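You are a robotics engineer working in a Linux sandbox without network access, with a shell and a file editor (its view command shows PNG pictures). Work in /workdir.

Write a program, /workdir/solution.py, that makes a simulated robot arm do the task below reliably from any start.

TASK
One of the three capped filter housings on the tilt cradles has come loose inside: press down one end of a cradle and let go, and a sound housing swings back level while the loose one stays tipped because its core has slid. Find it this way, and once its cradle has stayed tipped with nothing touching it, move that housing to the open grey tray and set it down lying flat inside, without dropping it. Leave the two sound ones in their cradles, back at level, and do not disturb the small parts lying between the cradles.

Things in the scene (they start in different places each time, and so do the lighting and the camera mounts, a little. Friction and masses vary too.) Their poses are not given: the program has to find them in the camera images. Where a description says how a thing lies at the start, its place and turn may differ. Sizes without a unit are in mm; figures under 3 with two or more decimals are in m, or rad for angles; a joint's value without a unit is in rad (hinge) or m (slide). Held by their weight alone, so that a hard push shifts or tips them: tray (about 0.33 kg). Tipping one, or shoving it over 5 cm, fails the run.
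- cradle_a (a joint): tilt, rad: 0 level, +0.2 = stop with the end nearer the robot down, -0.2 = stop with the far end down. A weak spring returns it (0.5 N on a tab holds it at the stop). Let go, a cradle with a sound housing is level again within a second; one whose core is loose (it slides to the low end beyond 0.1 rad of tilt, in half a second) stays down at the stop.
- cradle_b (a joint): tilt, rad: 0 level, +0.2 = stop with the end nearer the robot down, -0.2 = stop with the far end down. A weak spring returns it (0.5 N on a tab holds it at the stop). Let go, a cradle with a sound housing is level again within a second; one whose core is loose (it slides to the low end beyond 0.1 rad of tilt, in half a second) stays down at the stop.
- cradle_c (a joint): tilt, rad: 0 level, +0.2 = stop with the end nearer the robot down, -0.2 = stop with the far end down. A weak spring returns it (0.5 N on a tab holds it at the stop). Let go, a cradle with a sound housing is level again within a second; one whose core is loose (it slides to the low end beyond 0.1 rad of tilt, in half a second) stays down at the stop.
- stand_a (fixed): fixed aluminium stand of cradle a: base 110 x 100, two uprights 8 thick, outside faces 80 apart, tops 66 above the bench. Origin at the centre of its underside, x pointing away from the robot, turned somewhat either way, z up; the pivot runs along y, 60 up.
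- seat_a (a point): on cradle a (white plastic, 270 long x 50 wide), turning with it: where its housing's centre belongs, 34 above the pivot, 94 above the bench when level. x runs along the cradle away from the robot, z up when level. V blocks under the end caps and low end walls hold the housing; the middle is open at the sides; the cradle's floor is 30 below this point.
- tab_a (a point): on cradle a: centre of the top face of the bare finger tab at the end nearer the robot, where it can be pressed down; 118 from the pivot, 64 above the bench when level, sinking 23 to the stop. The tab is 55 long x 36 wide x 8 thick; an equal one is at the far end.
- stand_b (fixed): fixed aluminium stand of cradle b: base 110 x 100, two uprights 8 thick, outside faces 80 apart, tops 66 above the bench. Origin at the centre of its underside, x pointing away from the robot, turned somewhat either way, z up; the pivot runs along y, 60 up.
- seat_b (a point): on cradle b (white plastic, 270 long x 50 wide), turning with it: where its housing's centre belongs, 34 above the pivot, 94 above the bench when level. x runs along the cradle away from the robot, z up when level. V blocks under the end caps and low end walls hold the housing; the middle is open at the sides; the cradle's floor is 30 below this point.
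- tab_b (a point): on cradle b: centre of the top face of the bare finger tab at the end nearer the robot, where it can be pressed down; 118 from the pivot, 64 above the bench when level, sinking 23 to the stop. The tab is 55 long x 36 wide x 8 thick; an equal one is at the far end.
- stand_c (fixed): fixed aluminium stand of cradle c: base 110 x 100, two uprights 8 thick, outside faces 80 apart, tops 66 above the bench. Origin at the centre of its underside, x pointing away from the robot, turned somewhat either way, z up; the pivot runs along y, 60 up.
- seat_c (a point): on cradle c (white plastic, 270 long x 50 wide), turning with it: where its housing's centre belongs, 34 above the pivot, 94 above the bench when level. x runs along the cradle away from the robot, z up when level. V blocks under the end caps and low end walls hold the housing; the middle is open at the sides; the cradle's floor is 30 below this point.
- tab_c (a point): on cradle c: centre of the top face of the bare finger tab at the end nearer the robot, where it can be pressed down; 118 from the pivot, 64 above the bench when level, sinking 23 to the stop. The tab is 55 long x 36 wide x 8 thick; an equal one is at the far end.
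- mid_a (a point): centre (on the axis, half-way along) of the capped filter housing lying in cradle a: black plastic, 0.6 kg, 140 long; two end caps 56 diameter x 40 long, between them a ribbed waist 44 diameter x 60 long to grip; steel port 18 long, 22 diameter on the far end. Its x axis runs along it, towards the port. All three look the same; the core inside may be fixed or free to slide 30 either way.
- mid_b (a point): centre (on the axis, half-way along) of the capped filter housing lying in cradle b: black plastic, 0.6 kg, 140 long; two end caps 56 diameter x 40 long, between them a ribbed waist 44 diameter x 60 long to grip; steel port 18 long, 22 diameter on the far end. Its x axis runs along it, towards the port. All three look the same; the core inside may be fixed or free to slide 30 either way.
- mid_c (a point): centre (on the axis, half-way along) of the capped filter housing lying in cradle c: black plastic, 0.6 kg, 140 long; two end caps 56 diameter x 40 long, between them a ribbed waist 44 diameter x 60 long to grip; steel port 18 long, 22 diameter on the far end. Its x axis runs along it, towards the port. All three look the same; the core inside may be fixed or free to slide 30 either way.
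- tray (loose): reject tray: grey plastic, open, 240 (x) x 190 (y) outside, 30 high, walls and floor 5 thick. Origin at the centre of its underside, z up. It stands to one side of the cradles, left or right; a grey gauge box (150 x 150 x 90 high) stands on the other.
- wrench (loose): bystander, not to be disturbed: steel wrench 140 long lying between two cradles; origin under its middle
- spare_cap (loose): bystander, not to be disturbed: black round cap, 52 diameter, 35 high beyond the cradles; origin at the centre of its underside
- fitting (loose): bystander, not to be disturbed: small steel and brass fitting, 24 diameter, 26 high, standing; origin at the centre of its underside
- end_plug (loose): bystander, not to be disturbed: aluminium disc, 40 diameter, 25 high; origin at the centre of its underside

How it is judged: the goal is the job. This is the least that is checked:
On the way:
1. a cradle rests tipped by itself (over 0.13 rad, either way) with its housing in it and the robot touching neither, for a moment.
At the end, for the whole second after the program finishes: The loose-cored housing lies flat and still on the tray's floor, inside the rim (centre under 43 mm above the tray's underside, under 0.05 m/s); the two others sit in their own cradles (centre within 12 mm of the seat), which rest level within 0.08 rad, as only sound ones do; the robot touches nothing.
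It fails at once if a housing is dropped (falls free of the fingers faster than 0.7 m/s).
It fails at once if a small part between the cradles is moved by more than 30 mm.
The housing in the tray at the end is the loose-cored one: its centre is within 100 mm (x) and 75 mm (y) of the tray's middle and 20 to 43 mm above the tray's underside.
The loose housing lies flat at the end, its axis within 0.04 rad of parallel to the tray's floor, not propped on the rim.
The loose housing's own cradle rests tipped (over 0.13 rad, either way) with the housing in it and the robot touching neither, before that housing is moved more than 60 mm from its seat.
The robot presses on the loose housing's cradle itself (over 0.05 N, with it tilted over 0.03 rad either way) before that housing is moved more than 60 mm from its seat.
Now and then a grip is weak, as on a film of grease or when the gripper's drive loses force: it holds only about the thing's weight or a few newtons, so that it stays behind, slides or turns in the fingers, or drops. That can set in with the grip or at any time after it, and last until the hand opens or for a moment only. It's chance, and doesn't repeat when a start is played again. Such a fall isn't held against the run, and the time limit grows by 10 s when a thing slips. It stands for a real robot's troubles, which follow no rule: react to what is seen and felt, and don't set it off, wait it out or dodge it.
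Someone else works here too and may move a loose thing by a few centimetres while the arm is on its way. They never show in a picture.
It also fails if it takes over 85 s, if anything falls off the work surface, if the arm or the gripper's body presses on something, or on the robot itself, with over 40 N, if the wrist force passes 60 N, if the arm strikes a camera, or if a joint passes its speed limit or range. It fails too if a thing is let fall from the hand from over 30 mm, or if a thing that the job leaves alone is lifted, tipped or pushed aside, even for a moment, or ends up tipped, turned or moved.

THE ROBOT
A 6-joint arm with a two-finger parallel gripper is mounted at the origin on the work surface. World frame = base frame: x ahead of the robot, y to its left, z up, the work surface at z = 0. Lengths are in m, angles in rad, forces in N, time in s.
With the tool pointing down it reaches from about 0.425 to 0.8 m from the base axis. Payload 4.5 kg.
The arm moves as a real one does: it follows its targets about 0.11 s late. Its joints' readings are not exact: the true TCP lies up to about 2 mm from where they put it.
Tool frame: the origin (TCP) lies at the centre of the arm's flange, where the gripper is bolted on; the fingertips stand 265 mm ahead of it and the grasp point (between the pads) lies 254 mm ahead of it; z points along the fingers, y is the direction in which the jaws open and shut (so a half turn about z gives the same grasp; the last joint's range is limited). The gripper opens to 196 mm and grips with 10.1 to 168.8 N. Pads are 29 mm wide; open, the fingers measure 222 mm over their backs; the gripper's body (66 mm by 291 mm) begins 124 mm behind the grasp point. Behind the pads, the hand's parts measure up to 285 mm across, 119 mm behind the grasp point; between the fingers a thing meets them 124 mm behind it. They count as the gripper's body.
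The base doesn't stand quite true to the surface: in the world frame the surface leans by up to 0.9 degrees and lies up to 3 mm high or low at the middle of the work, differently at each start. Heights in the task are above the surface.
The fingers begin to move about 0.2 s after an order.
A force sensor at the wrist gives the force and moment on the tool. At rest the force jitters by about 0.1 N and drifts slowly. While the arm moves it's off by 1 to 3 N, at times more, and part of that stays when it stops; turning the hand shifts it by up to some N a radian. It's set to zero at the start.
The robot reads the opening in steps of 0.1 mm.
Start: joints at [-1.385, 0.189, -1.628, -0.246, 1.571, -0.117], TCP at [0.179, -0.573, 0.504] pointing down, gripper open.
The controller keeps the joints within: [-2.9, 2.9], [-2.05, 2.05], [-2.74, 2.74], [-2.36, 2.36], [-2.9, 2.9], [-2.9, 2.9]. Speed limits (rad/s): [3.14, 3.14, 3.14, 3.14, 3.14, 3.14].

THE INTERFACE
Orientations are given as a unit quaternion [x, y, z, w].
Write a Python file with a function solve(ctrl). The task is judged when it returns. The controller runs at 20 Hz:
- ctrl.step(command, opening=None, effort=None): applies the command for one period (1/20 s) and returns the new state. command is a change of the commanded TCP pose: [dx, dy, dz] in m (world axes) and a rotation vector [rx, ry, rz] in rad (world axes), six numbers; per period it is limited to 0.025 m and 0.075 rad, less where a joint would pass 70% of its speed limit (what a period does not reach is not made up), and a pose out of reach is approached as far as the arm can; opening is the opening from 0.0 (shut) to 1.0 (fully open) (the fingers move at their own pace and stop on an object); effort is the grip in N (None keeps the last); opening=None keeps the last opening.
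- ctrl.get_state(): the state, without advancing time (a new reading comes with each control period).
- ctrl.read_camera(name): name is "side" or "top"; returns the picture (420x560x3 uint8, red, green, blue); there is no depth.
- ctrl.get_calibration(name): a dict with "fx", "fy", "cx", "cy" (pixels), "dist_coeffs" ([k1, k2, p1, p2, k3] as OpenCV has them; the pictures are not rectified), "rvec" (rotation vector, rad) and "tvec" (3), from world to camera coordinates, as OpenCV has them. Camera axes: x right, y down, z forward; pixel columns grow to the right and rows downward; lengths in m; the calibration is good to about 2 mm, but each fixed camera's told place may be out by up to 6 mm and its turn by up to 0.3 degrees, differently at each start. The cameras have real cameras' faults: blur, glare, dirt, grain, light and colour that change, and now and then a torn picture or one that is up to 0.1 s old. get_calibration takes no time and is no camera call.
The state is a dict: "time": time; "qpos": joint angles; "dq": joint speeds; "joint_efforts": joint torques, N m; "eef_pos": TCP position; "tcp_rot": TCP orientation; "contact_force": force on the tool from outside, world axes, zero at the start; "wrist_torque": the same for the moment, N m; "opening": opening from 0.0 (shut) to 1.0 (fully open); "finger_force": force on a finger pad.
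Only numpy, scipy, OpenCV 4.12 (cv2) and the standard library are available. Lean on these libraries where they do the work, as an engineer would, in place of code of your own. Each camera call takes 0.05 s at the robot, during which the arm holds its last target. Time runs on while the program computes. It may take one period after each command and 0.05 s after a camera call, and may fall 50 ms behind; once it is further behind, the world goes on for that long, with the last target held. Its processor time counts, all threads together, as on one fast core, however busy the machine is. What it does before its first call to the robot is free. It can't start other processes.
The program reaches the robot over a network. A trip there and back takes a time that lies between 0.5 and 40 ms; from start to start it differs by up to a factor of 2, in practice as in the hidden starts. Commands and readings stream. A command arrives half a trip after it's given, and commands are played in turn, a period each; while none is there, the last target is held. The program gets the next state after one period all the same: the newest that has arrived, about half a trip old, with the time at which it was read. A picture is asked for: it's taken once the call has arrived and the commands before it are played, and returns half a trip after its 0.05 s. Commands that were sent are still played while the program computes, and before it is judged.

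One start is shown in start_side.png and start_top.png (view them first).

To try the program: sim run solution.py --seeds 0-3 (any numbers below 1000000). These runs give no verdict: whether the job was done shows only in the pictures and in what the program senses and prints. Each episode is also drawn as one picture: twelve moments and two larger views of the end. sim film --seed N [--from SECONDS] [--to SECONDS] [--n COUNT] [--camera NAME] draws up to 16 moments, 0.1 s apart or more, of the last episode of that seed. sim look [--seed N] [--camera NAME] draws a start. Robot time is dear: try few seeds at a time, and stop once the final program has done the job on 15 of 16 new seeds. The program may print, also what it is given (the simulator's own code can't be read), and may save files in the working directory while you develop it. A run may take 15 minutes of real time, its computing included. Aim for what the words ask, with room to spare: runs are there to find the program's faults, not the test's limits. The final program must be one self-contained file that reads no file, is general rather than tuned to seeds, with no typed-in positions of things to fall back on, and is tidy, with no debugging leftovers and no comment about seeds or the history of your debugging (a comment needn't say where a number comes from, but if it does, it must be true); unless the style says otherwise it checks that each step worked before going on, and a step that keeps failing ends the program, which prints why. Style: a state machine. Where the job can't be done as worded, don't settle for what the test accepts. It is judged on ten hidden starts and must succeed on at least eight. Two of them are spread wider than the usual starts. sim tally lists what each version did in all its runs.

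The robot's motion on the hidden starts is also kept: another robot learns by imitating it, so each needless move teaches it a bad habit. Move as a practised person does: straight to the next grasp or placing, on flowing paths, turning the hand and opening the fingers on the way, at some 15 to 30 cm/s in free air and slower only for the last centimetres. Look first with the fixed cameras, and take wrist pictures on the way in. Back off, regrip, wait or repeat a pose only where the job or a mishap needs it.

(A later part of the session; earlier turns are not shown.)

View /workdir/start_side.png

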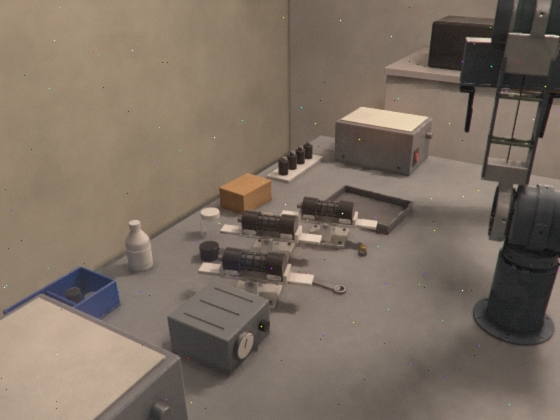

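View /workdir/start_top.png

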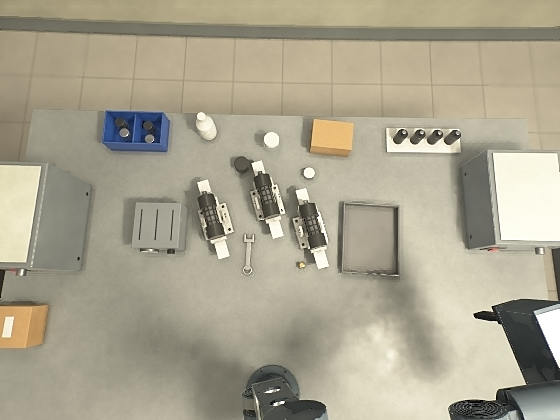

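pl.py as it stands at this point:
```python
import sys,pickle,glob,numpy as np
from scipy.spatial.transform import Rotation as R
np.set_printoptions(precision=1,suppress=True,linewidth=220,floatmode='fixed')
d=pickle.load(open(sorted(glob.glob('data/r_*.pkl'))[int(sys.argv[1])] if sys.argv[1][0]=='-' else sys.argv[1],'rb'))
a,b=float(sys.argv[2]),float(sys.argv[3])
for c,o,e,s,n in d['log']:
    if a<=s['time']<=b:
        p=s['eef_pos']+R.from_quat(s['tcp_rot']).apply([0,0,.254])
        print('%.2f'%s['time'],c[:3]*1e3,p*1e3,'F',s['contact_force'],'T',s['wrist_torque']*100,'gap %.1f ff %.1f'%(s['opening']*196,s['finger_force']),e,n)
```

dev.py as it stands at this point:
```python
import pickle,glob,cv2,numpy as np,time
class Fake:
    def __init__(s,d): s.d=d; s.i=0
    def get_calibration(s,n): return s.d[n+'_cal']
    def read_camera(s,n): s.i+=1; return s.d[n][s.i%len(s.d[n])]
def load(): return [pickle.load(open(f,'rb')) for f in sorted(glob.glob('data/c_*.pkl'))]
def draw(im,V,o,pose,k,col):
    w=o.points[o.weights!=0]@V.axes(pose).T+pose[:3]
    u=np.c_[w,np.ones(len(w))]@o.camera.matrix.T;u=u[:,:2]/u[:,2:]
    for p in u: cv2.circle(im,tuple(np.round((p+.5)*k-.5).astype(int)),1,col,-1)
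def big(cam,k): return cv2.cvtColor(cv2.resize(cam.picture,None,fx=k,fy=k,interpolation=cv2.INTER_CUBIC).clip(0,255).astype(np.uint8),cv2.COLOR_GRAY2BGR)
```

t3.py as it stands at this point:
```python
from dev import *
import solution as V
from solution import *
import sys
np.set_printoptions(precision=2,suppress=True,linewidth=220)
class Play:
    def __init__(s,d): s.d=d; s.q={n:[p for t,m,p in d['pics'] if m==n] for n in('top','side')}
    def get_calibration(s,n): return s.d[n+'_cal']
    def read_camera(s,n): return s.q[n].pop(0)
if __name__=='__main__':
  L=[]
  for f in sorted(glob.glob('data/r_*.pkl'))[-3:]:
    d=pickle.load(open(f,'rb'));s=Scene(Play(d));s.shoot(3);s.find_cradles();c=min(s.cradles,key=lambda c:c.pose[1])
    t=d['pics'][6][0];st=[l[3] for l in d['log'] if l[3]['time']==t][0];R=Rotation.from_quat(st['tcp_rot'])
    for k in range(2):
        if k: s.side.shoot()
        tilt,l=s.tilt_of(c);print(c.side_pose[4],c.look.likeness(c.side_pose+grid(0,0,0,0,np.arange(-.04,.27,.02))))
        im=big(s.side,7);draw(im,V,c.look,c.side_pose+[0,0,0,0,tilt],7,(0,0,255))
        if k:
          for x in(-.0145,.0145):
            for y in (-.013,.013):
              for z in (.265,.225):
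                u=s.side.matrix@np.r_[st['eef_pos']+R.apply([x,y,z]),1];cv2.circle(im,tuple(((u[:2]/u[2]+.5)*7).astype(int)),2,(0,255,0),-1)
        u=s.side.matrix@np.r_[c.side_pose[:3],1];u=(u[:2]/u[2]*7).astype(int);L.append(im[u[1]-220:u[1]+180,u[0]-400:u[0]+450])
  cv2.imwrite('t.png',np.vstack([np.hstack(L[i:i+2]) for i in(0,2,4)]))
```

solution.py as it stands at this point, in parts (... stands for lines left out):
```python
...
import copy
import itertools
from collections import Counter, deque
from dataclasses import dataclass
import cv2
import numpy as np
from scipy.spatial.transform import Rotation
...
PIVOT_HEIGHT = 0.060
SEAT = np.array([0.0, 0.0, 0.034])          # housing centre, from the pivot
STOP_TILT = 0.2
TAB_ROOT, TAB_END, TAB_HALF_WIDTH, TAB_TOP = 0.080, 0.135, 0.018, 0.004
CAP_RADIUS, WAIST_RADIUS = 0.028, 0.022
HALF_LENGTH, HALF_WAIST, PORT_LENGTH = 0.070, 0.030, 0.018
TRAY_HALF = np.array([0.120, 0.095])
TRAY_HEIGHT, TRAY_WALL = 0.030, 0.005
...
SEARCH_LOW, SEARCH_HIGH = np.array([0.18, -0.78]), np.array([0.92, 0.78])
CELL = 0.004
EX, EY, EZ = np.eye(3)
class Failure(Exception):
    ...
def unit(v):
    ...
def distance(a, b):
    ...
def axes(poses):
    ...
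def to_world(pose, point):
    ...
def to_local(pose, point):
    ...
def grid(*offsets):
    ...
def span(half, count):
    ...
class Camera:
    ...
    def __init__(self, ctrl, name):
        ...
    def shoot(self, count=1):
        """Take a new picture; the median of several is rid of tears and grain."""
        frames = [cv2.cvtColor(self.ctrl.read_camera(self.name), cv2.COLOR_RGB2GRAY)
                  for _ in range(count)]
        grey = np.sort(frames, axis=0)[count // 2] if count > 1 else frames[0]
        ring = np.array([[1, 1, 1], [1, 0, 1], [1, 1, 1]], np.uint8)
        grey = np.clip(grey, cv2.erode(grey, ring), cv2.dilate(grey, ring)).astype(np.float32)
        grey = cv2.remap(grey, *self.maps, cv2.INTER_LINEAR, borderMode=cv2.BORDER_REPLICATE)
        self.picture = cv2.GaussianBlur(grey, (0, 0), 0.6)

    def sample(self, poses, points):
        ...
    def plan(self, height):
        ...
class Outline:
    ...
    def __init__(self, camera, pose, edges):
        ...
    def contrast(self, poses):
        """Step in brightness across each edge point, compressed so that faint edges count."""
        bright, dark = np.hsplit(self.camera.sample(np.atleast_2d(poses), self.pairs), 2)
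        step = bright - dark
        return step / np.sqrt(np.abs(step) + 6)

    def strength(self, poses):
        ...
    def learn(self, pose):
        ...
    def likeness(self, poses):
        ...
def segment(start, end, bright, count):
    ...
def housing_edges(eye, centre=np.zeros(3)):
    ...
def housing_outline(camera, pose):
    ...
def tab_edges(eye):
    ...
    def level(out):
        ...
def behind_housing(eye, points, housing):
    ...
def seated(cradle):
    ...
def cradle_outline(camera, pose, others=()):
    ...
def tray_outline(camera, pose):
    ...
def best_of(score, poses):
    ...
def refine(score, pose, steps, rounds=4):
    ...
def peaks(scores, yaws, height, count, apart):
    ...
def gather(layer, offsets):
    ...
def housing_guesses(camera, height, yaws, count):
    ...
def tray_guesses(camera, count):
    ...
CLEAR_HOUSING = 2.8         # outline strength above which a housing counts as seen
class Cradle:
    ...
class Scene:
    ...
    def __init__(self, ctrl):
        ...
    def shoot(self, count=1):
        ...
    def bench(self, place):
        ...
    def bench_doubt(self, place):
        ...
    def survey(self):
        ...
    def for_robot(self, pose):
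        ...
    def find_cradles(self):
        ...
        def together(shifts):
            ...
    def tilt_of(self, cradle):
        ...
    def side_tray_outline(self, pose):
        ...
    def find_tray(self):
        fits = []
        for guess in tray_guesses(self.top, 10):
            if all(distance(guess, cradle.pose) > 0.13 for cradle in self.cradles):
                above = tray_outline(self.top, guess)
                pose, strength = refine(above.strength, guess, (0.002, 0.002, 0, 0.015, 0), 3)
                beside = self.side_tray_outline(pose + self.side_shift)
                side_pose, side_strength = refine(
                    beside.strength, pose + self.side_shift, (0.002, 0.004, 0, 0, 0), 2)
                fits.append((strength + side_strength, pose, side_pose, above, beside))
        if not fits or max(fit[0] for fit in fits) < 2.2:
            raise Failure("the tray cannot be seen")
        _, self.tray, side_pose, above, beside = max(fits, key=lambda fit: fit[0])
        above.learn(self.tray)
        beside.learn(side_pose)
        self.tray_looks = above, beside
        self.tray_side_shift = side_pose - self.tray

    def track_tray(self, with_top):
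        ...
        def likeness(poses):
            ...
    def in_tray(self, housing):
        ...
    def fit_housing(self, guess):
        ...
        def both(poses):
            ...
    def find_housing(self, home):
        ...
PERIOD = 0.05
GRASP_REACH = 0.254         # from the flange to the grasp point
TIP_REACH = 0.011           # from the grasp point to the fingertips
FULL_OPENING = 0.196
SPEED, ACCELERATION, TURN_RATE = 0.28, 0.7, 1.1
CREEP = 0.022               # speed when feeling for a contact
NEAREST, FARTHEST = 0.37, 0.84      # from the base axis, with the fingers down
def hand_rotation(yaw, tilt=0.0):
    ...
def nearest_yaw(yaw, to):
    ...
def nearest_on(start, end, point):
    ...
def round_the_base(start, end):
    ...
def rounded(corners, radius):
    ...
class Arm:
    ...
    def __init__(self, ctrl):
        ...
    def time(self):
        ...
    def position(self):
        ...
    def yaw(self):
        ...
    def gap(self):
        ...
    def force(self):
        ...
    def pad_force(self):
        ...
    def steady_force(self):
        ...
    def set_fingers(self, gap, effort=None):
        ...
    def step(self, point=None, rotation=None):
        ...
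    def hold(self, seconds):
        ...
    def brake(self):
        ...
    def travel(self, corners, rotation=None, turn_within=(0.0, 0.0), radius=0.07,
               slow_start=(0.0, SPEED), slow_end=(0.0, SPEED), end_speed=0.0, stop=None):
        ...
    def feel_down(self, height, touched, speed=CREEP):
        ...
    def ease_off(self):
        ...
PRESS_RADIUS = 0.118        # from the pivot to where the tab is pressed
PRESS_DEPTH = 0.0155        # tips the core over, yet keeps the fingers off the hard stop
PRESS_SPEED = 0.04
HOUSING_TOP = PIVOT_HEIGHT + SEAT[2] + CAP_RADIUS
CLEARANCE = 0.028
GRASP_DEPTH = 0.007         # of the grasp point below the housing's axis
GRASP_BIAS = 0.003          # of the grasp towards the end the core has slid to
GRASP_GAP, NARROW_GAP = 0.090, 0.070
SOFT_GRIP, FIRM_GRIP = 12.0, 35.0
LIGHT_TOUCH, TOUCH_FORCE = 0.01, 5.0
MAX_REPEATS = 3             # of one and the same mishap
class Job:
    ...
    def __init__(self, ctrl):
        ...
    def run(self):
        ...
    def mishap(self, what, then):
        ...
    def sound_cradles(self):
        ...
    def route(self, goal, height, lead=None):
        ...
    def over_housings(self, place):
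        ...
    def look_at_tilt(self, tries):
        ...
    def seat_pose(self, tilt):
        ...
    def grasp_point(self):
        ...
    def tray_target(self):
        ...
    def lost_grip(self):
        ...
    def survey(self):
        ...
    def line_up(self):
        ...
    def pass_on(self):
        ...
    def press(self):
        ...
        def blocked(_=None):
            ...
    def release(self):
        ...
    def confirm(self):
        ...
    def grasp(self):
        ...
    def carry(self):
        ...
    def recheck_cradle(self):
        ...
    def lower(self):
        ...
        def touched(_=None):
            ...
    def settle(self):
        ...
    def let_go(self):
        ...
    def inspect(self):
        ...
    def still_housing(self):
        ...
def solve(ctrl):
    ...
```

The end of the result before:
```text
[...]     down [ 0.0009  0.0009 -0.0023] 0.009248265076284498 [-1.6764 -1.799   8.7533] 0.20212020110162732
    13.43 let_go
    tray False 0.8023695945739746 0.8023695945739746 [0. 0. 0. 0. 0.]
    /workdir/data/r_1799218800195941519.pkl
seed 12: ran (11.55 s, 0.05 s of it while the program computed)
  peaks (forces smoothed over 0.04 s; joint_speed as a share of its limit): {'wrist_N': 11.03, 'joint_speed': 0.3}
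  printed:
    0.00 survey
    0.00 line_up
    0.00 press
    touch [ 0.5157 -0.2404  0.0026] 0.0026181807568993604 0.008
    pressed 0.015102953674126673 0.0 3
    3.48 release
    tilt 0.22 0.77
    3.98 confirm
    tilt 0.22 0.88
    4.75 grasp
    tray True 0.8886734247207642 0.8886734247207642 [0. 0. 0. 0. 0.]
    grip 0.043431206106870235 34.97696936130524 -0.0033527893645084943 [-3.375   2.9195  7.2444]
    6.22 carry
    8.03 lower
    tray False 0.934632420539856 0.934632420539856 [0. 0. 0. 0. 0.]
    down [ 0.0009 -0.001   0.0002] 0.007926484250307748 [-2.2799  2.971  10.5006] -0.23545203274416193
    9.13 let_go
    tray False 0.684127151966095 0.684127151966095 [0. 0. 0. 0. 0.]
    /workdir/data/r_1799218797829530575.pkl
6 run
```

```bash
cd /workdir; python3 pl.py data/r_1799218779279067789.pkl 6.2 7.8 | cut -c1-170;python3 pl.py data/r_1799218759063970700.pkl 8.8 10.4 | cut -c1-170; python3 pl.py data/r_1799218747185796023.pkl 5.9 7.2 | cut -c1-170; python3 - <<'E'
import cv2,numpy as np,glob
L=[cv2.imread(sorted(glob.glob(f'pics/film_*_{s}.png'))[-1])[675:] for s in range(7,13)]
cv2.imwrite('t.png',cv2.resize(np.vstack([np.hstack(L[i:i+2]) for i in (0,2,4)]),None,fx=.85,fy=.85,interpolation=cv2.INTER_AREA))
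E
```

View /workdir/t.png

```text
6.24 [-0.1 -0.6  0.0] [ 565.0 -183.7   87.4] F [ 0.8 -0.6 -0.2] T [-5.6 25.2 -5.0] gap 43.7 ff 12.0 12.0 run/grasp
6.29 [-0.0 -0.0  0.0] [ 565.0 -183.7   87.4] F [ 0.4 -0.7  1.1] T [-0.8 32.4 -4.5] gap 43.7 ff 12.0 12.0 run/grasp
6.34 [-0.0 -0.0  0.0] [ 565.0 -183.7   87.4] F [ 0.4 -1.1  1.8] T [-12.6  35.1  -7.5] gap 43.4 ff 35.0 35.0 run/grasp/hold
6.39 [-0.0 -0.0  0.0] [ 565.0 -183.7   87.4] F [ 0.6 -0.2  2.0] T [ 5.9 24.7 -2.4] gap 43.4 ff 35.0 35.0 run/grasp/hold
6.44 [ 0.1 -0.0  1.3] [ 565.0 -183.7   87.4] F [0.5 0.2 2.1] T [16.5 23.0 -3.2] gap 43.4 ff 35.0 35.0 run/carry/travel
6.49 [ 0.2 -0.0  2.2] [ 565.0 -183.7   87.4] F [ 3.2 -1.0 -1.2] T [-12.1 -24.0  -7.1] gap 43.4 ff 35.0 35.0 run/carry/travel
6.54 [ 0.4 -0.1  4.2] [ 564.4 -183.5   87.7] F [ 1.1 -1.6 -4.5] T [-29.6  44.8  -8.3] gap 43.4 ff 35.0 35.0 run/carry/travel
6.59 [ 0.5 -0.1  4.9] [ 564.0 -183.4   89.3] F [-0.3 -1.5 -5.8] T [-27.2  73.8  -2.4] gap 43.4 ff 35.0 35.0 run/carry/travel
6.64 [ 0.5 -0.1  4.9] [ 564.3 -183.5   92.9] F [ 0.8  0.3 -5.6] T [15.4 67.2  1.8] gap 43.4 ff 35.0 35.0 run/carry/travel
6.69 [ 0.6 -0.1  5.6] [ 564.9 -183.7   97.7] F [ 0.9  0.2 -4.5] T [45.1 60.0  1.0] gap 43.4 ff 35.0 35.0 run/carry/travel
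6.74 [ 0.8 -0.1  7.3] [ 565.5 -183.9  102.9] F [-0.7  1.5 -2.4] T [59.1 61.8  2.1] gap 43.2 ff 34.7 35.0 run/carry/travel
6.79 [ 1.0 -0.1  9.0] [ 567.2 -184.0  110.1] F [-4.5  5.2 14.8] T [167.5  66.0  28.0] gap 40.4 ff 35.8 35.0 run/carry/travel
6.84 [ 0.6 -0.1  5.4] [ 567.8 -184.2  117.2] F [-0.9  0.0 -4.1] T [20.1 90.6 -0.3] gap 37.7 ff 9.5 12.0 run/carry/brake
6.89 [ 0.3 -0.0  2.7] [ 567.9 -184.4  123.4] F [-1.3  0.3 -2.8] T [25.4 98.4  1.4] gap 34.8 ff 8.8 12.0 run/carry/brake
6.94 [ 0.0 -0.0  0.0] [ 568.9 -184.8  129.2] F [ 0.2 -0.7  2.8] T [ 7.1 44.6 -0.1] gap 17.5 ff 0.0 12.0 run/carry/brake
6.99 [-1.1  0.2  0.8] [ 569.8 -185.1  132.9] F [ 0.9 -0.4  1.9] T [ 4.9 36.4  1.6] gap 6.1 ff 0.0 12.0 run/recheck_cradle/travel
7.04 [-1.7  0.3  1.1] [ 569.5 -185.0  134.3] F [-0.1  0.1 -0.8] T [12.5 60.2  1.5] gap 10.9 ff 0.0 12.0 run/recheck_cradle/travel
7.09 [-3.4  0.6  2.3] [ 568.6 -184.5  135.5] F [ 1.1 -0.3 -0.7] T [10.6 38.9  2.5] gap 19.8 ff 0.0 12.0 run/recheck_cradle/travel
7.14 [-4.4  0.8  2.9] [ 566.4 -184.0  136.9] F [ 2.0 -1.2 -1.4] T [ 8.2 41.9  2.4] gap 30.1 ff 0.0 12.0 run/recheck_cradle/travel
7.19 [-3.4  0.6  2.3] [ 563.1 -183.3  139.0] F [ 0.2 -0.6 -1.2] T [10.5 51.8  1.1] gap 41.0 ff 0.0 12.0 run/recheck_cradle/travel
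7.24 [-1.7  0.3  1.1] [ 559.6 -182.8  141.4] F [-0.9 -0.6  0.1] T [11.6 62.4  1.6] gap 51.9 ff 0.0 12.0 run/recheck_cradle/travel
7.29 [-1.1  0.2  0.8] [ 556.8 -182.4  143.6] F [-1.1 -0.9  0.6] T [10.7 63.4  1.7] gap 62.9 ff 0.0 12.0 run/recheck_cradle/travel
7.34 [-0.0 -0.0 -0.0] [ 554.9 -182.2  145.0] F [-1.0 -0.1  0.9] T [10.3 63.6  0.9] gap 74.0 ff 0.0 12.0 run/recheck_cradle/hold
7.39 [-0.0 -0.0 -0.0] [ 553.8 -182.1  145.8] F [-0.8 -0.1  0.5] T [ 9.3 59.3  1.3] gap 83.8 ff 0.0 12.0 run/recheck_cradle/hold
7.44 [-0.0 -0.0 -0.0] [ 553.4 -182.0  146.0] F [-0.4 -0.1  0.3] T [ 9.4 55.7  1.1] gap 87.8 ff 0.0 12.0 run/recheck_cradle/hold
7.49 [-0.0 -0.0 -0.0] [ 553.2 -181.9  146.0] F [-0.1 -0.2  0.4] T [ 8.9 54.7  0.4] gap 89.2 ff 0.0 12.0 run/recheck_cradle/hold
7.54 [-0.0 -0.0 -0.0] [ 553.1 -181.9  145.9] F [-0.1 -0.2  0.1] T [ 8.8 54.5  1.2] gap 89.7 ff 0.0 12.0 run/recheck_cradle/hold
7.59 [-0.0 -0.0 -0.0] [ 553.1 -181.9  145.9] F [-0.3 -0.2  0.1] T [ 8.2 54.4  0.6] gap 89.9 ff 0.0 12.0 run/recheck_cradle/hold
7.69 [ 0.3 -0.0 -1.3] [ 553.1 -181.9  145.8] F [-0.0 -0.6  0.2] T [ 7.8 51.3  0.8] gap 89.9 ff 0.0 None run/grasp/travel
7.74 [ 0.4 -0.1 -2.0] [ 553.1 -181.9  145.7] F [-0.4 -0.3  0.9] T [ 9.9 55.7  1.9] gap 90.1 ff 0.0 None run/grasp/travel
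7.79 [ 0.8 -0.1 -3.9] [ 553.4 -182.0  144.8] F [-0.4 -0.1  1.2] T [10.8 53.5  1.7] gap 90.1 ff 0.0 None run/grasp/travel
8.81 [ 0.9  0.0 -4.5] [667.5  66.2 104.1] F [ 1.6  1.2 -1.1] T [-0.4 55.8 -0.7] gap 90.1 ff 0.0 None run/grasp/travel
8.86 [ 0.7  0.0 -3.7] [668.6  66.3  98.8] F [ 1.6  0.9 -0.6] T [-0.6 54.2 -2.2] gap 90.1 ff 0.0 None run/grasp/travel
8.91 [ 0.4  0.0 -1.9] [669.6  66.3  94.3] F [ 2.1  0.6 -1.0] T [-0.4 52.0 -1.5] gap 90.1 ff 0.0 None run/grasp/travel
8.96 [ 0.2  0.0 -1.2] [670.1  66.3  90.7] F [ 2.3 -0.2 -0.9] T [-0.8 54.6 -2.6] gap 90.1 ff 0.0 None run/grasp/travel
9.01 [-0.0 -0.0 -0.0] [670.5  66.4  88.2] F [ 1.6  0.0 -1.0] T [-1.6 54.4 -1.5] gap 90.1 ff 0.0 12.0 run/grasp
9.18 [-0.0 -0.0 -0.0] [671.1  66.4  86.4] F [ 1.2 -0.2 -0.1] T [-0.8 53.0 -1.4] gap 89.7 ff 0.0 12.0 run/grasp
9.22 [-0.0 -0.0 -0.0] [671.1  66.4  86.4] F [1.1 0.1 0.2] T [-1.5 53.8 -1.5] gap 83.9 ff 0.0 12.0 run/grasp
9.28 [-0.0 -0.0 -0.0] [671.1  66.4  86.4] F [1.2 0.2 0.1] T [-1.3 54.7 -1.3] gap 74.7 ff 0.0 12.0 run/grasp
9.32 [-0.0 -0.0 -0.0] [671.1  66.4  86.4] F [1.3 0.1 0.1] T [-1.5 53.2 -0.8] gap 64.2 ff 0.0 12.0 run/grasp
9.38 [-0.0 -0.0 -0.0] [671.1  68.1  86.5] F [-1.2 16.2  6.5] T [384.9 102.4  76.9] gap 53.5 ff 6.4 12.0 run/grasp
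9.43 [-0.1  1.5 -0.0] [671.2  72.5  86.7] F [-3.9 23.5  8.2] T [373.2 126.4  67.9] gap 43.7 ff 17.7 12.0 run/grasp
9.47 [-0.1  1.5 -0.0] [671.1  72.5  86.7] F [-0.2 12.9  2.5] T [329.1  45.6  57.2] gap 43.7 ff 12.0 12.0 run/grasp
9.53 [-0.1  1.5 -0.0] [671.0  72.6  86.7] F [0.7 9.4 2.1] T [227.6  22.8  38.2] gap 43.7 ff 12.0 12.0 run/grasp
9.57 [-0.1  1.4 -0.0] [670.9  72.7  86.6] F [4.7 5.8 0.9] T [129.2 -65.9  22.4] gap 43.7 ff 12.0 12.0 run/grasp
9.62 [-0.0  0.9 -0.0] [670.9  72.8  86.5] F [ 6.8  2.4 -1.4] T [  37.5 -105.3   12.5] gap 43.7 ff 12.0 12.0 run/grasp
9.68 [-0.0  0.3 -0.0] [670.8  73.0  86.5] F [ 7.2  0.2 -2.0] T [ -12.2 -113.8   11.5] gap 43.7 ff 11.9 12.0 run/grasp
9.72 [-0.0 -0.0 -0.0] [670.8  73.2  86.4] F [ 8.5 -0.8 -3.1] T [ -41.6 -149.3   14.6] gap 43.4 ff 34.9 35.0 run/grasp/hold
9.78 [-0.0 -0.0 -0.0] [670.8  73.4  86.3] F [ 8.7 -1.3 -3.2] T [ -57.0 -152.7   15.7] gap 43.4 ff 34.9 35.0 run/grasp/hold
9.82 [0.1 0.0 1.3] [670.8  73.4  86.3] F [ 8.5 -1.6 -3.3] T [ -58.2 -139.6   14.8] gap 43.4 ff 34.9 35.0 run/carry/travel
9.88 [0.2 0.0 2.2] [670.8  73.4  86.3] F [ 8.9 -1.3 -3.8] T [ -57.7 -149.1   15.4] gap 43.4 ff 34.9 35.0 run/carry/travel
9.93 [0.4 0.0 4.2] [670.7  73.4  86.7] F [ 9.4 -0.1 -6.8] T [ -19.2 -165.2   14.6] gap 43.4 ff 34.9 35.0 run/carry/travel
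9.97 [0.5 0.0 4.9] [670.5  73.5  88.3] F [ 7.8  0.3 -7.5] T [   5.6 -132.9   12.9] gap 43.4 ff 34.9 35.0 run/carry/travel
10.03 [0.5 0.0 5.0] [670.5  73.6  91.3] F [ 5.4  0.5 -7.0] T [  3.8 -58.2   8.2] gap 43.4 ff 34.9 35.0 run/carry/travel
10.07 [0.6 0.0 5.7] [670.6  73.6  95.3] F [ 2.5  0.4 -6.7] T [1.5 4.0 3.3] gap 43.4 ff 34.9 35.0 run/carry/travel
10.12 [0.8 0.0 7.4] [670.9  73.7 100.1] F [ 1.4  0.8 -6.6] T [-1.2 57.1  0.8] gap 43.4 ff 34.9 35.0 run/carry/travel
10.18 [1.1 0.1 9.2] [671.3  73.7 105.7] F [ 0.1  0.6 -7.1] T [-1.4 82.9 -2.5] gap 43.4 ff 34.9 35.0 run/carry/travel
10.22 [ 1.3  0.1 11.0] [671.9  73.8 112.7] F [ 0.8 -0.1 -7.9] T [-2.6 85.6 -1.2] gap 43.4 ff 34.9 35.0 run/carry/travel
10.28 [ 0.8  1.3 11.5] [672.8  73.9 121.4] F [ 1.3  1.1 -6.9] T [-8.9 81.2 -3.1] gap 43.4 ff 34.9 35.0 run/carry/travel
10.32 [-0.4  2.9  9.6] [673.8  74.4 131.7] F [ 2.1 -0.5 -7.1] T [-19.9  70.2  -5.1] gap 43.4 ff 34.9 35.0 run/carry/travel
10.38 [-1.5  4.4  7.7] [674.4  75.8 142.6] F [ 2.6 -0.7 -5.0] T [-22.5  55.7  -4.7] gap 43.4 ff 34.9 35.0 run/carry/travel
5.98 [0.0 0.0 0.0] [ 559.0 -176.9   89.3] F [-0.5  0.5 -0.4] T [-14.4  50.7  -1.3] gap 89.7 ff 0.0 12.0 run/grasp
6.03 [0.0 0.0 0.0] [ 559.1 -176.9   89.3] F [-0.6  0.4 -0.3] T [-13.8  50.1  -0.4] gap 83.9 ff 0.0 12.0 run/grasp
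6.08 [0.0 0.0 0.0] [ 559.1 -176.9   89.3] F [-0.6  0.3 -0.3] T [-14.5  49.8  -0.4] gap 74.7 ff 0.0 12.0 run/grasp
6.13 [0.0 0.0 0.0] [ 559.0 -176.9   89.2] F [-0.6  0.5 -0.5] T [-13.3  51.5  -0.9] gap 64.2 ff 0.0 12.0 run/grasp
6.18 [0.0 0.0 0.0] [ 559.0 -176.9   89.2] F [-0.7  0.4 -0.4] T [-13.5  51.1  -0.5] gap 53.4 ff 0.0 12.0 run/grasp
6.23 [0.0 0.0 0.0] [ 559.6 -180.2   90.7] F [ -1.4 -18.3  10.4] T [-233.8   89.2  -41.1] gap 43.7 ff 18.7 12.0 run/grasp
6.28 [ 0.4 -1.5  0.0] [ 559.5 -180.1   90.6] F [  2.4 -10.3   2.7] T [-295.6  -38.3  -42.7] gap 43.7 ff 12.0 12.0 run/grasp
6.33 [ 0.4 -1.5  0.0] [ 559.6 -180.2   90.6] F [ 0.6 -7.4  4.1] T [-213.4   -0.9  -23.3] gap 43.7 ff 12.0 12.0 run/grasp
6.38 [ 0.3 -1.2  0.0] [ 559.7 -180.4   90.3] F [-0.6 -5.1  3.8] T [-140.7   34.3  -20.0] gap 43.7 ff 12.0 12.0 run/grasp
6.43 [ 0.2 -0.8  0.0] [ 559.8 -180.8   90.0] F [ 0.9 -3.3  1.8] T [-98.0  14.3 -13.6] gap 43.7 ff 12.0 12.0 run/grasp
6.48 [ 0.1 -0.6  0.0] [ 560.1 -181.0   89.7] F [-7.5  2.6 12.5] T [ 68.2 194.2  24.3] gap 43.7 ff 12.0 12.0 run/grasp
6.53 [-0.1  0.5  0.0] [ 560.4 -181.0   89.7] F [-9.5  6.1 14.0] T [143.8 243.7  46.0] gap 43.7 ff 12.0 12.0 run/grasp
6.58 [-0.3  1.1  0.0] [ 560.5 -180.9   89.7] F [-9.2  5.3 13.5] T [126.1 234.8  42.6] gap 43.7 ff 12.0 12.0 run/grasp
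6.63 [0.0 0.0 0.0] [ 560.5 -181.0   89.7] F [-11.2   5.0  15.4] T [114.9 280.5  42.9] gap 43.4 ff 35.0 35.0 run/grasp/hold
6.68 [0.0 0.0 0.0] [ 560.5 -180.9   89.7] F [-10.5   3.3  16.1] T [ 76.1 256.4  33.8] gap 43.4 ff 35.0 35.0 run/grasp/hold
6.73 [0.2 0.1 1.3] [ 560.5 -180.9   89.7] F [-10.5   3.1  15.9] T [ 75.4 256.2  32.7] gap 43.4 ff 35.0 35.0 run/carry/travel
6.78 [0.3 0.1 2.2] [ 560.4 -180.9   89.7] F [-4.1  0.2  7.2] T [-17.3 129.5  10.1] gap 43.4 ff 35.0 35.0 run/carry/travel
6.83 [0.6 0.2 4.1] [ 559.9 -180.9   89.9] F [ 5.2 -3.7 -6.5] T [-123.1  -99.1   -8.8] gap 43.4 ff 35.0 35.0 run/carry/travel
6.88 [0.7 0.2 4.9] [ 559.6 -180.2   91.2] F [ 4.3 -0.2 -8.1] T [-31.2 -66.3   4.8] gap 43.4 ff 35.0 35.0 run/carry/travel
6.93 [0.7 0.2 4.9] [ 559.7 -179.6   94.1] F [ 3.0  0.7 -7.7] T [ -6.8 -21.3   5.1] gap 43.4 ff 35.0 35.0 run/carry/travel
6.98 [0.9 0.0 5.6] [ 560.3 -179.3   98.4] F [ 0.6  1.2 -6.5] T [-5.2 24.2  1.2] gap 43.4 ff 35.0 35.0 run/carry/travel
7.03 [ 1.4 -0.5  7.3] [ 561.0 -179.1  103.2] F [-0.7  0.3 -7.5] T [-15.0  73.4   0.3] gap 43.4 ff 35.0 35.0 run/carry/travel
7.08 [ 2.0 -1.8  8.8] [ 561.8 -179.2  108.8] F [-0.4  0.6 -8.8] T [-9.3 81.4  1.4] gap 43.4 ff 35.0 35.0 run/carry/travel
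7.13 [ 2.4 -3.7  8.4] [ 562.8 -179.9  115.5] F [-1.3  1.1 -8.2] T [-9.2 87.4  1.4] gap 43.4 ff 35.0 35.0 run/carry/travel
7.18 [ 2.5 -5.5  6.7] [ 564.5 -181.7  123.4] F [-0.4  1.8 -6.1] T [13.1 77.1  4.9] gap 43.4 ff 35.0 35.0 run/carry/travel
```

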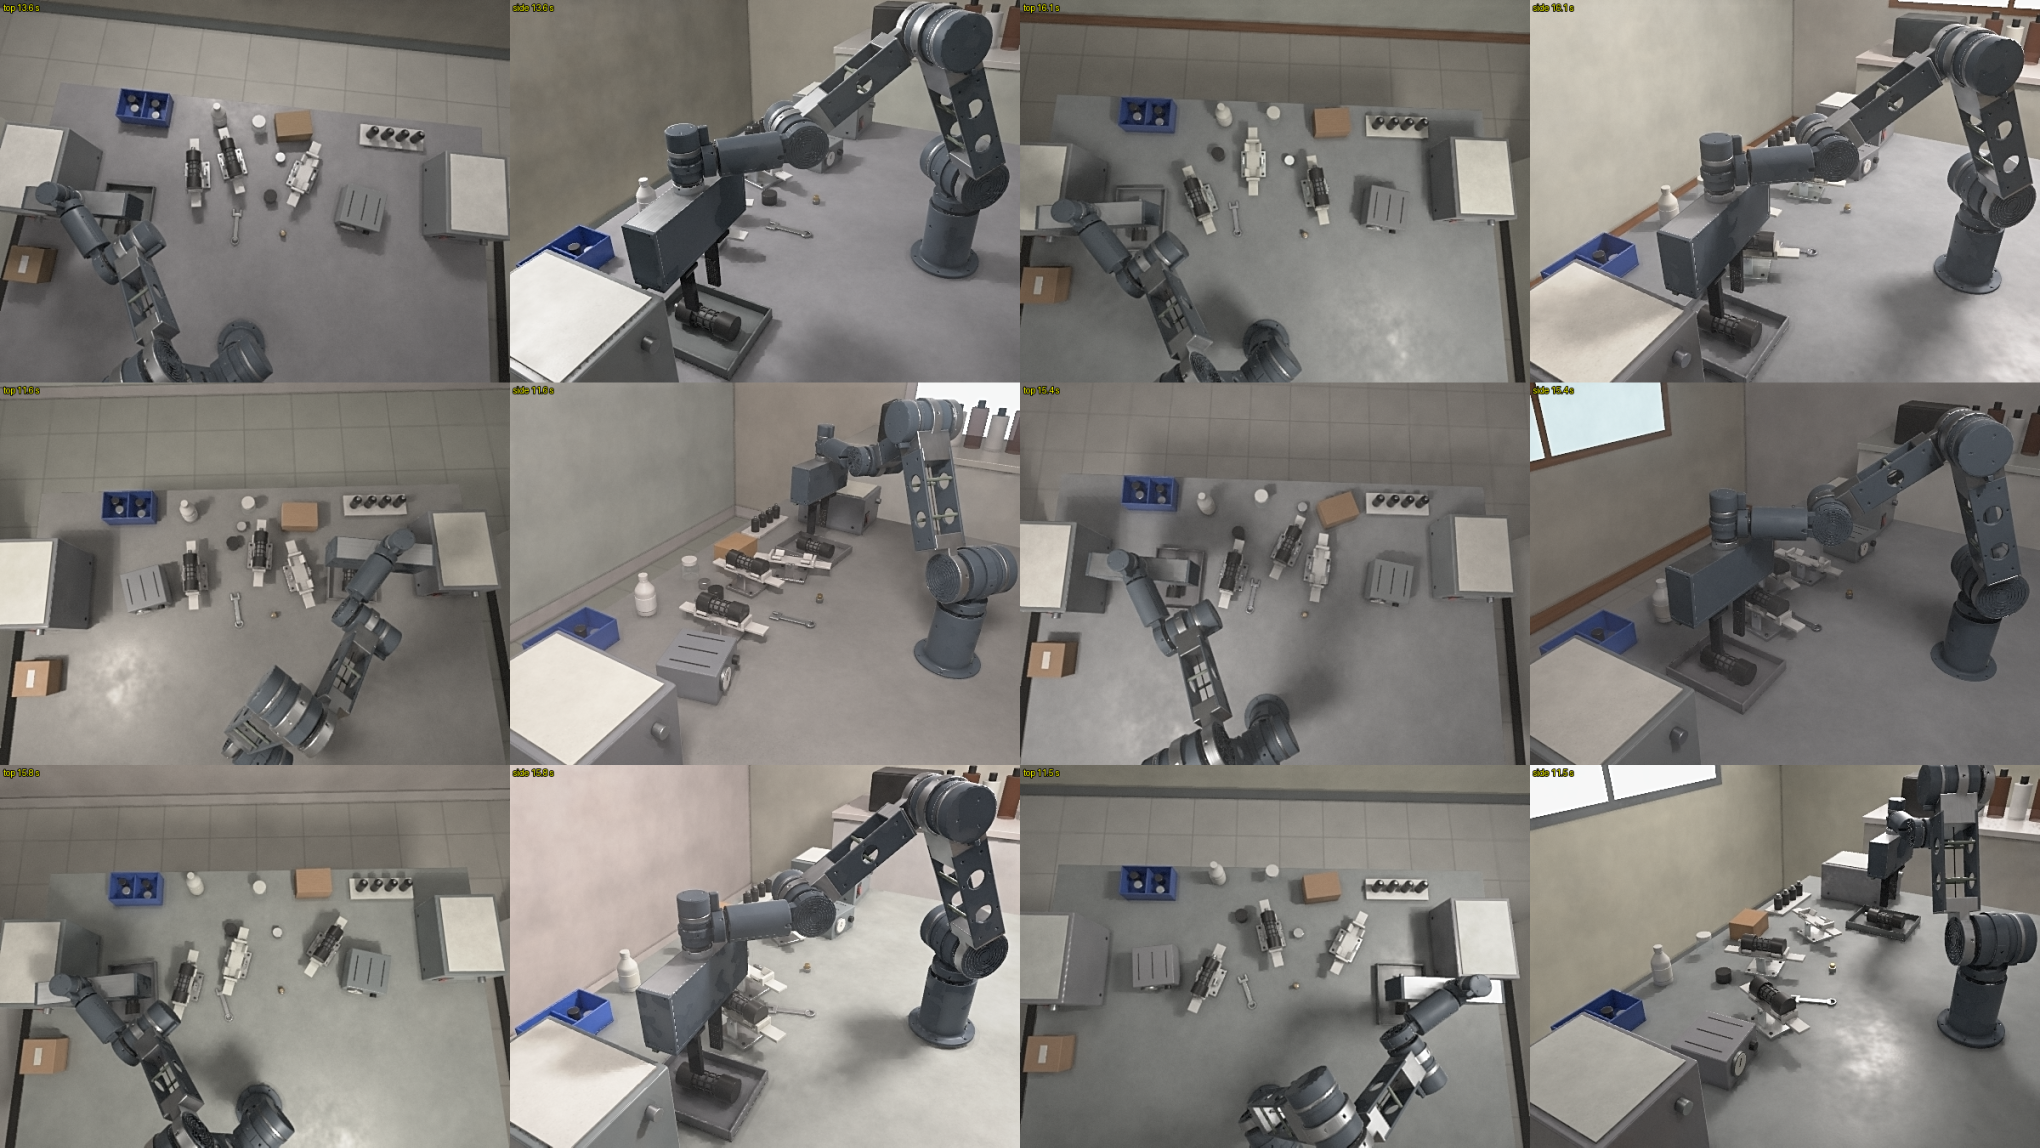

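```bash
cd /workdir; cat > t4.py <<'E'
from dev import *
from solution import *
import solution as V
V.SEARCH_LOW=np.array([.2,-.95]);V.SEARCH_HIGH=np.array([.9,.95]);V.CELL=.002
L=[]
D=load()
for i in (1,7,12,13):
    s=Scene(Fake(D[i]));s.shoot(3)
    for z in (0,.15):
        im=cv2.cvtColor(s.top.plan(z).clip(0,255).astype(np.uint8).T[::-1,::-1].copy(),cv2.COLOR_GRAY2BGR)
        for y in(-.75,-.7,-.65,.65,.7,.75): c=int((.95-y)/.002);im[::4,c]=(0,0,255)
        L.append(im)
cv2.imwrite('t.png',np.vstack([np.hstack(L[i:i+2]) for i in range(0,8,2)]))
E
python3 t4.py
```

View /workdir/t.png

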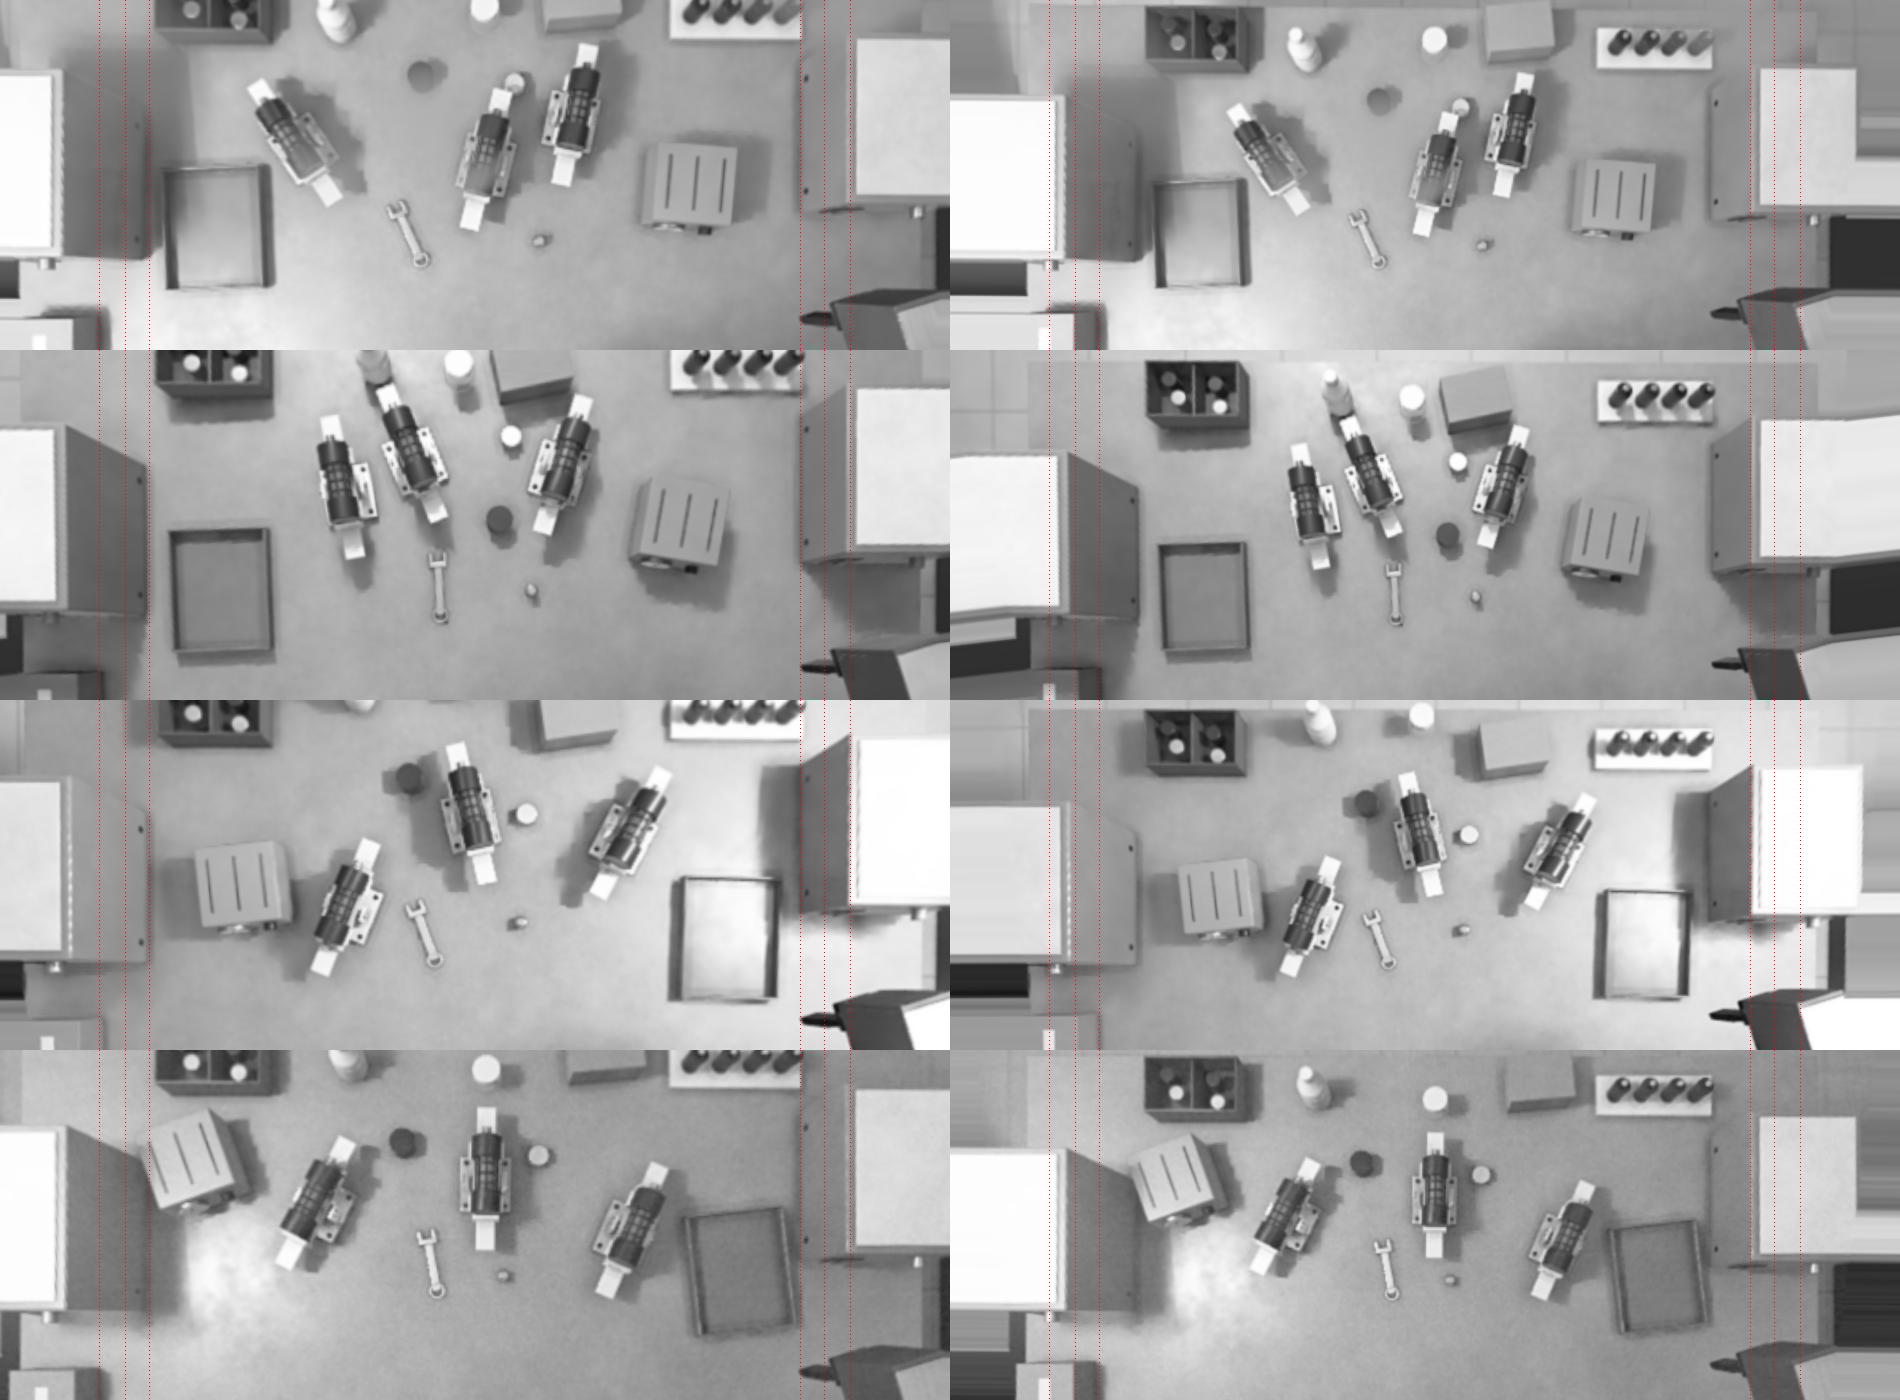

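```bash
cd /workdir; cat > t5.py <<'E'
from dev import *
from t3 import Play
import sys,types
np.set_printoptions(precision=3,suppress=True,linewidth=220)
src=open('solution.py').read().replace("        if not fits or max(fit[0] for fit in fits) < 2.2","        self.fits=fits\n        if not fits or max(fit[0] for fit in fits) < 2.2")
D=load()
opts={'base':[], 'noblur':[("(0, 0), 0.6)","(0, 0), 0.6 if self.name=='side' else 0.3)")],
'noblur,nodespk':[("(0, 0), 0.6)","(0, 0), 0.6 if self.name=='side' else 0.3)"),("np.clip(grey, cv2.erode(grey, ring), cv2.dilate(grey, ring))","np.clip(grey, cv2.erode(grey, ring)-25., cv2.dilate(grey, ring)+25.)")],
'both .3':[("(0, 0), 0.6)","(0, 0), 0.3)"),("np.clip(grey, cv2.erode(grey, ring), cv2.dilate(grey, ring))","np.clip(grey, cv2.erode(grey, ring)-25., cv2.dilate(grey, ring)+25.)")],
'sat':[("(0, 0), 0.6)","(0, 0), 0.6 if self.name=='side' else 0.3)"),("np.clip(grey, cv2.erode(grey, ring), cv2.dilate(grey, ring))","np.clip(grey, cv2.erode(grey, ring)-25., cv2.dilate(grey, ring)+25.)"),("step / np.sqrt(np.abs(step) + 6)","8*step / (np.abs(step) + 15)")],
}
ref=None
for k,rep in opts.items():
    t=src
    for a,b in rep: assert a in t; t=t.replace(a,b)
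    m=types.ModuleType('m');sys.modules['m']=m;exec(t,m.__dict__)
    M=[];P=[]
    for d in D:
        s=m.Scene(Fake(d));s.survey();F=sorted(s.fits,key=lambda f:-f[0])
        M.append(max([f[0] for f in F if m.distance(f[1],F[0][1])>.008]+[0])/F[0][0]);P.append(s.tray[:2])
    P=np.array(P);ref=P if ref is None else ref
    print(k,np.round(M,2),np.mean(M).round(3),'\n   ',np.round(np.linalg.norm(P-ref,axis=1)*1e3))
E
OPENBLAS_NUM_THREADS=1 python3 t5.py
```

```text
base [0.68 0.73 0.71 0.83 0.56 0.72 0.76 0.67 0.77 0.64 0.61 0.71 0.82 0.73 0.86 0.97] 0.736 
    [0. 0. 0. 0. 0. 0. 0. 0. 0. 0. 0. 0. 0. 0. 0. 0.]
noblur [0.67 0.7  0.69 0.84 0.57 0.7  0.74 0.65 0.77 0.59 0.62 0.7  0.72 0.73 0.85 0.97] 0.72 
    [ 1.  0.  1.  0.  0.  0.  1.  1.  1.  0.  1.  0.  1.  0.  1. 18.]
noblur,nodespk [0.67 0.7  0.69 0.85 0.57 0.7  0.74 0.67 0.77 0.59 0.62 0.7  0.73 0.74 0.74 0.93] 0.713 
    [ 1.  0.  1.  0.  0.  0.  1.  1.  0.  0.  1.  0.  1.  0.  1. 18.]
both .3 [0.68 0.69 0.69 0.81 0.56 0.71 0.73 0.7  0.77 0.6  0.58 0.71 0.75 0.74 0.72 0.98] 0.713 
    [ 1.  0.  1.  0.  0.  0.  1.  1.  0.  0.  1.  0.  1.  0.  1. 18.]
sat [0.7  0.68 0.71 0.89 0.62 0.71 0.7  0.65 0.77 0.61 0.64 0.7  0.77 0.73 0.73 1.  ] 0.725 
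    [ 2.  0.  2.  1.  1.  1.  1.  2.  0.  0.  1.  0.  1.  0.  1. 12.]
```

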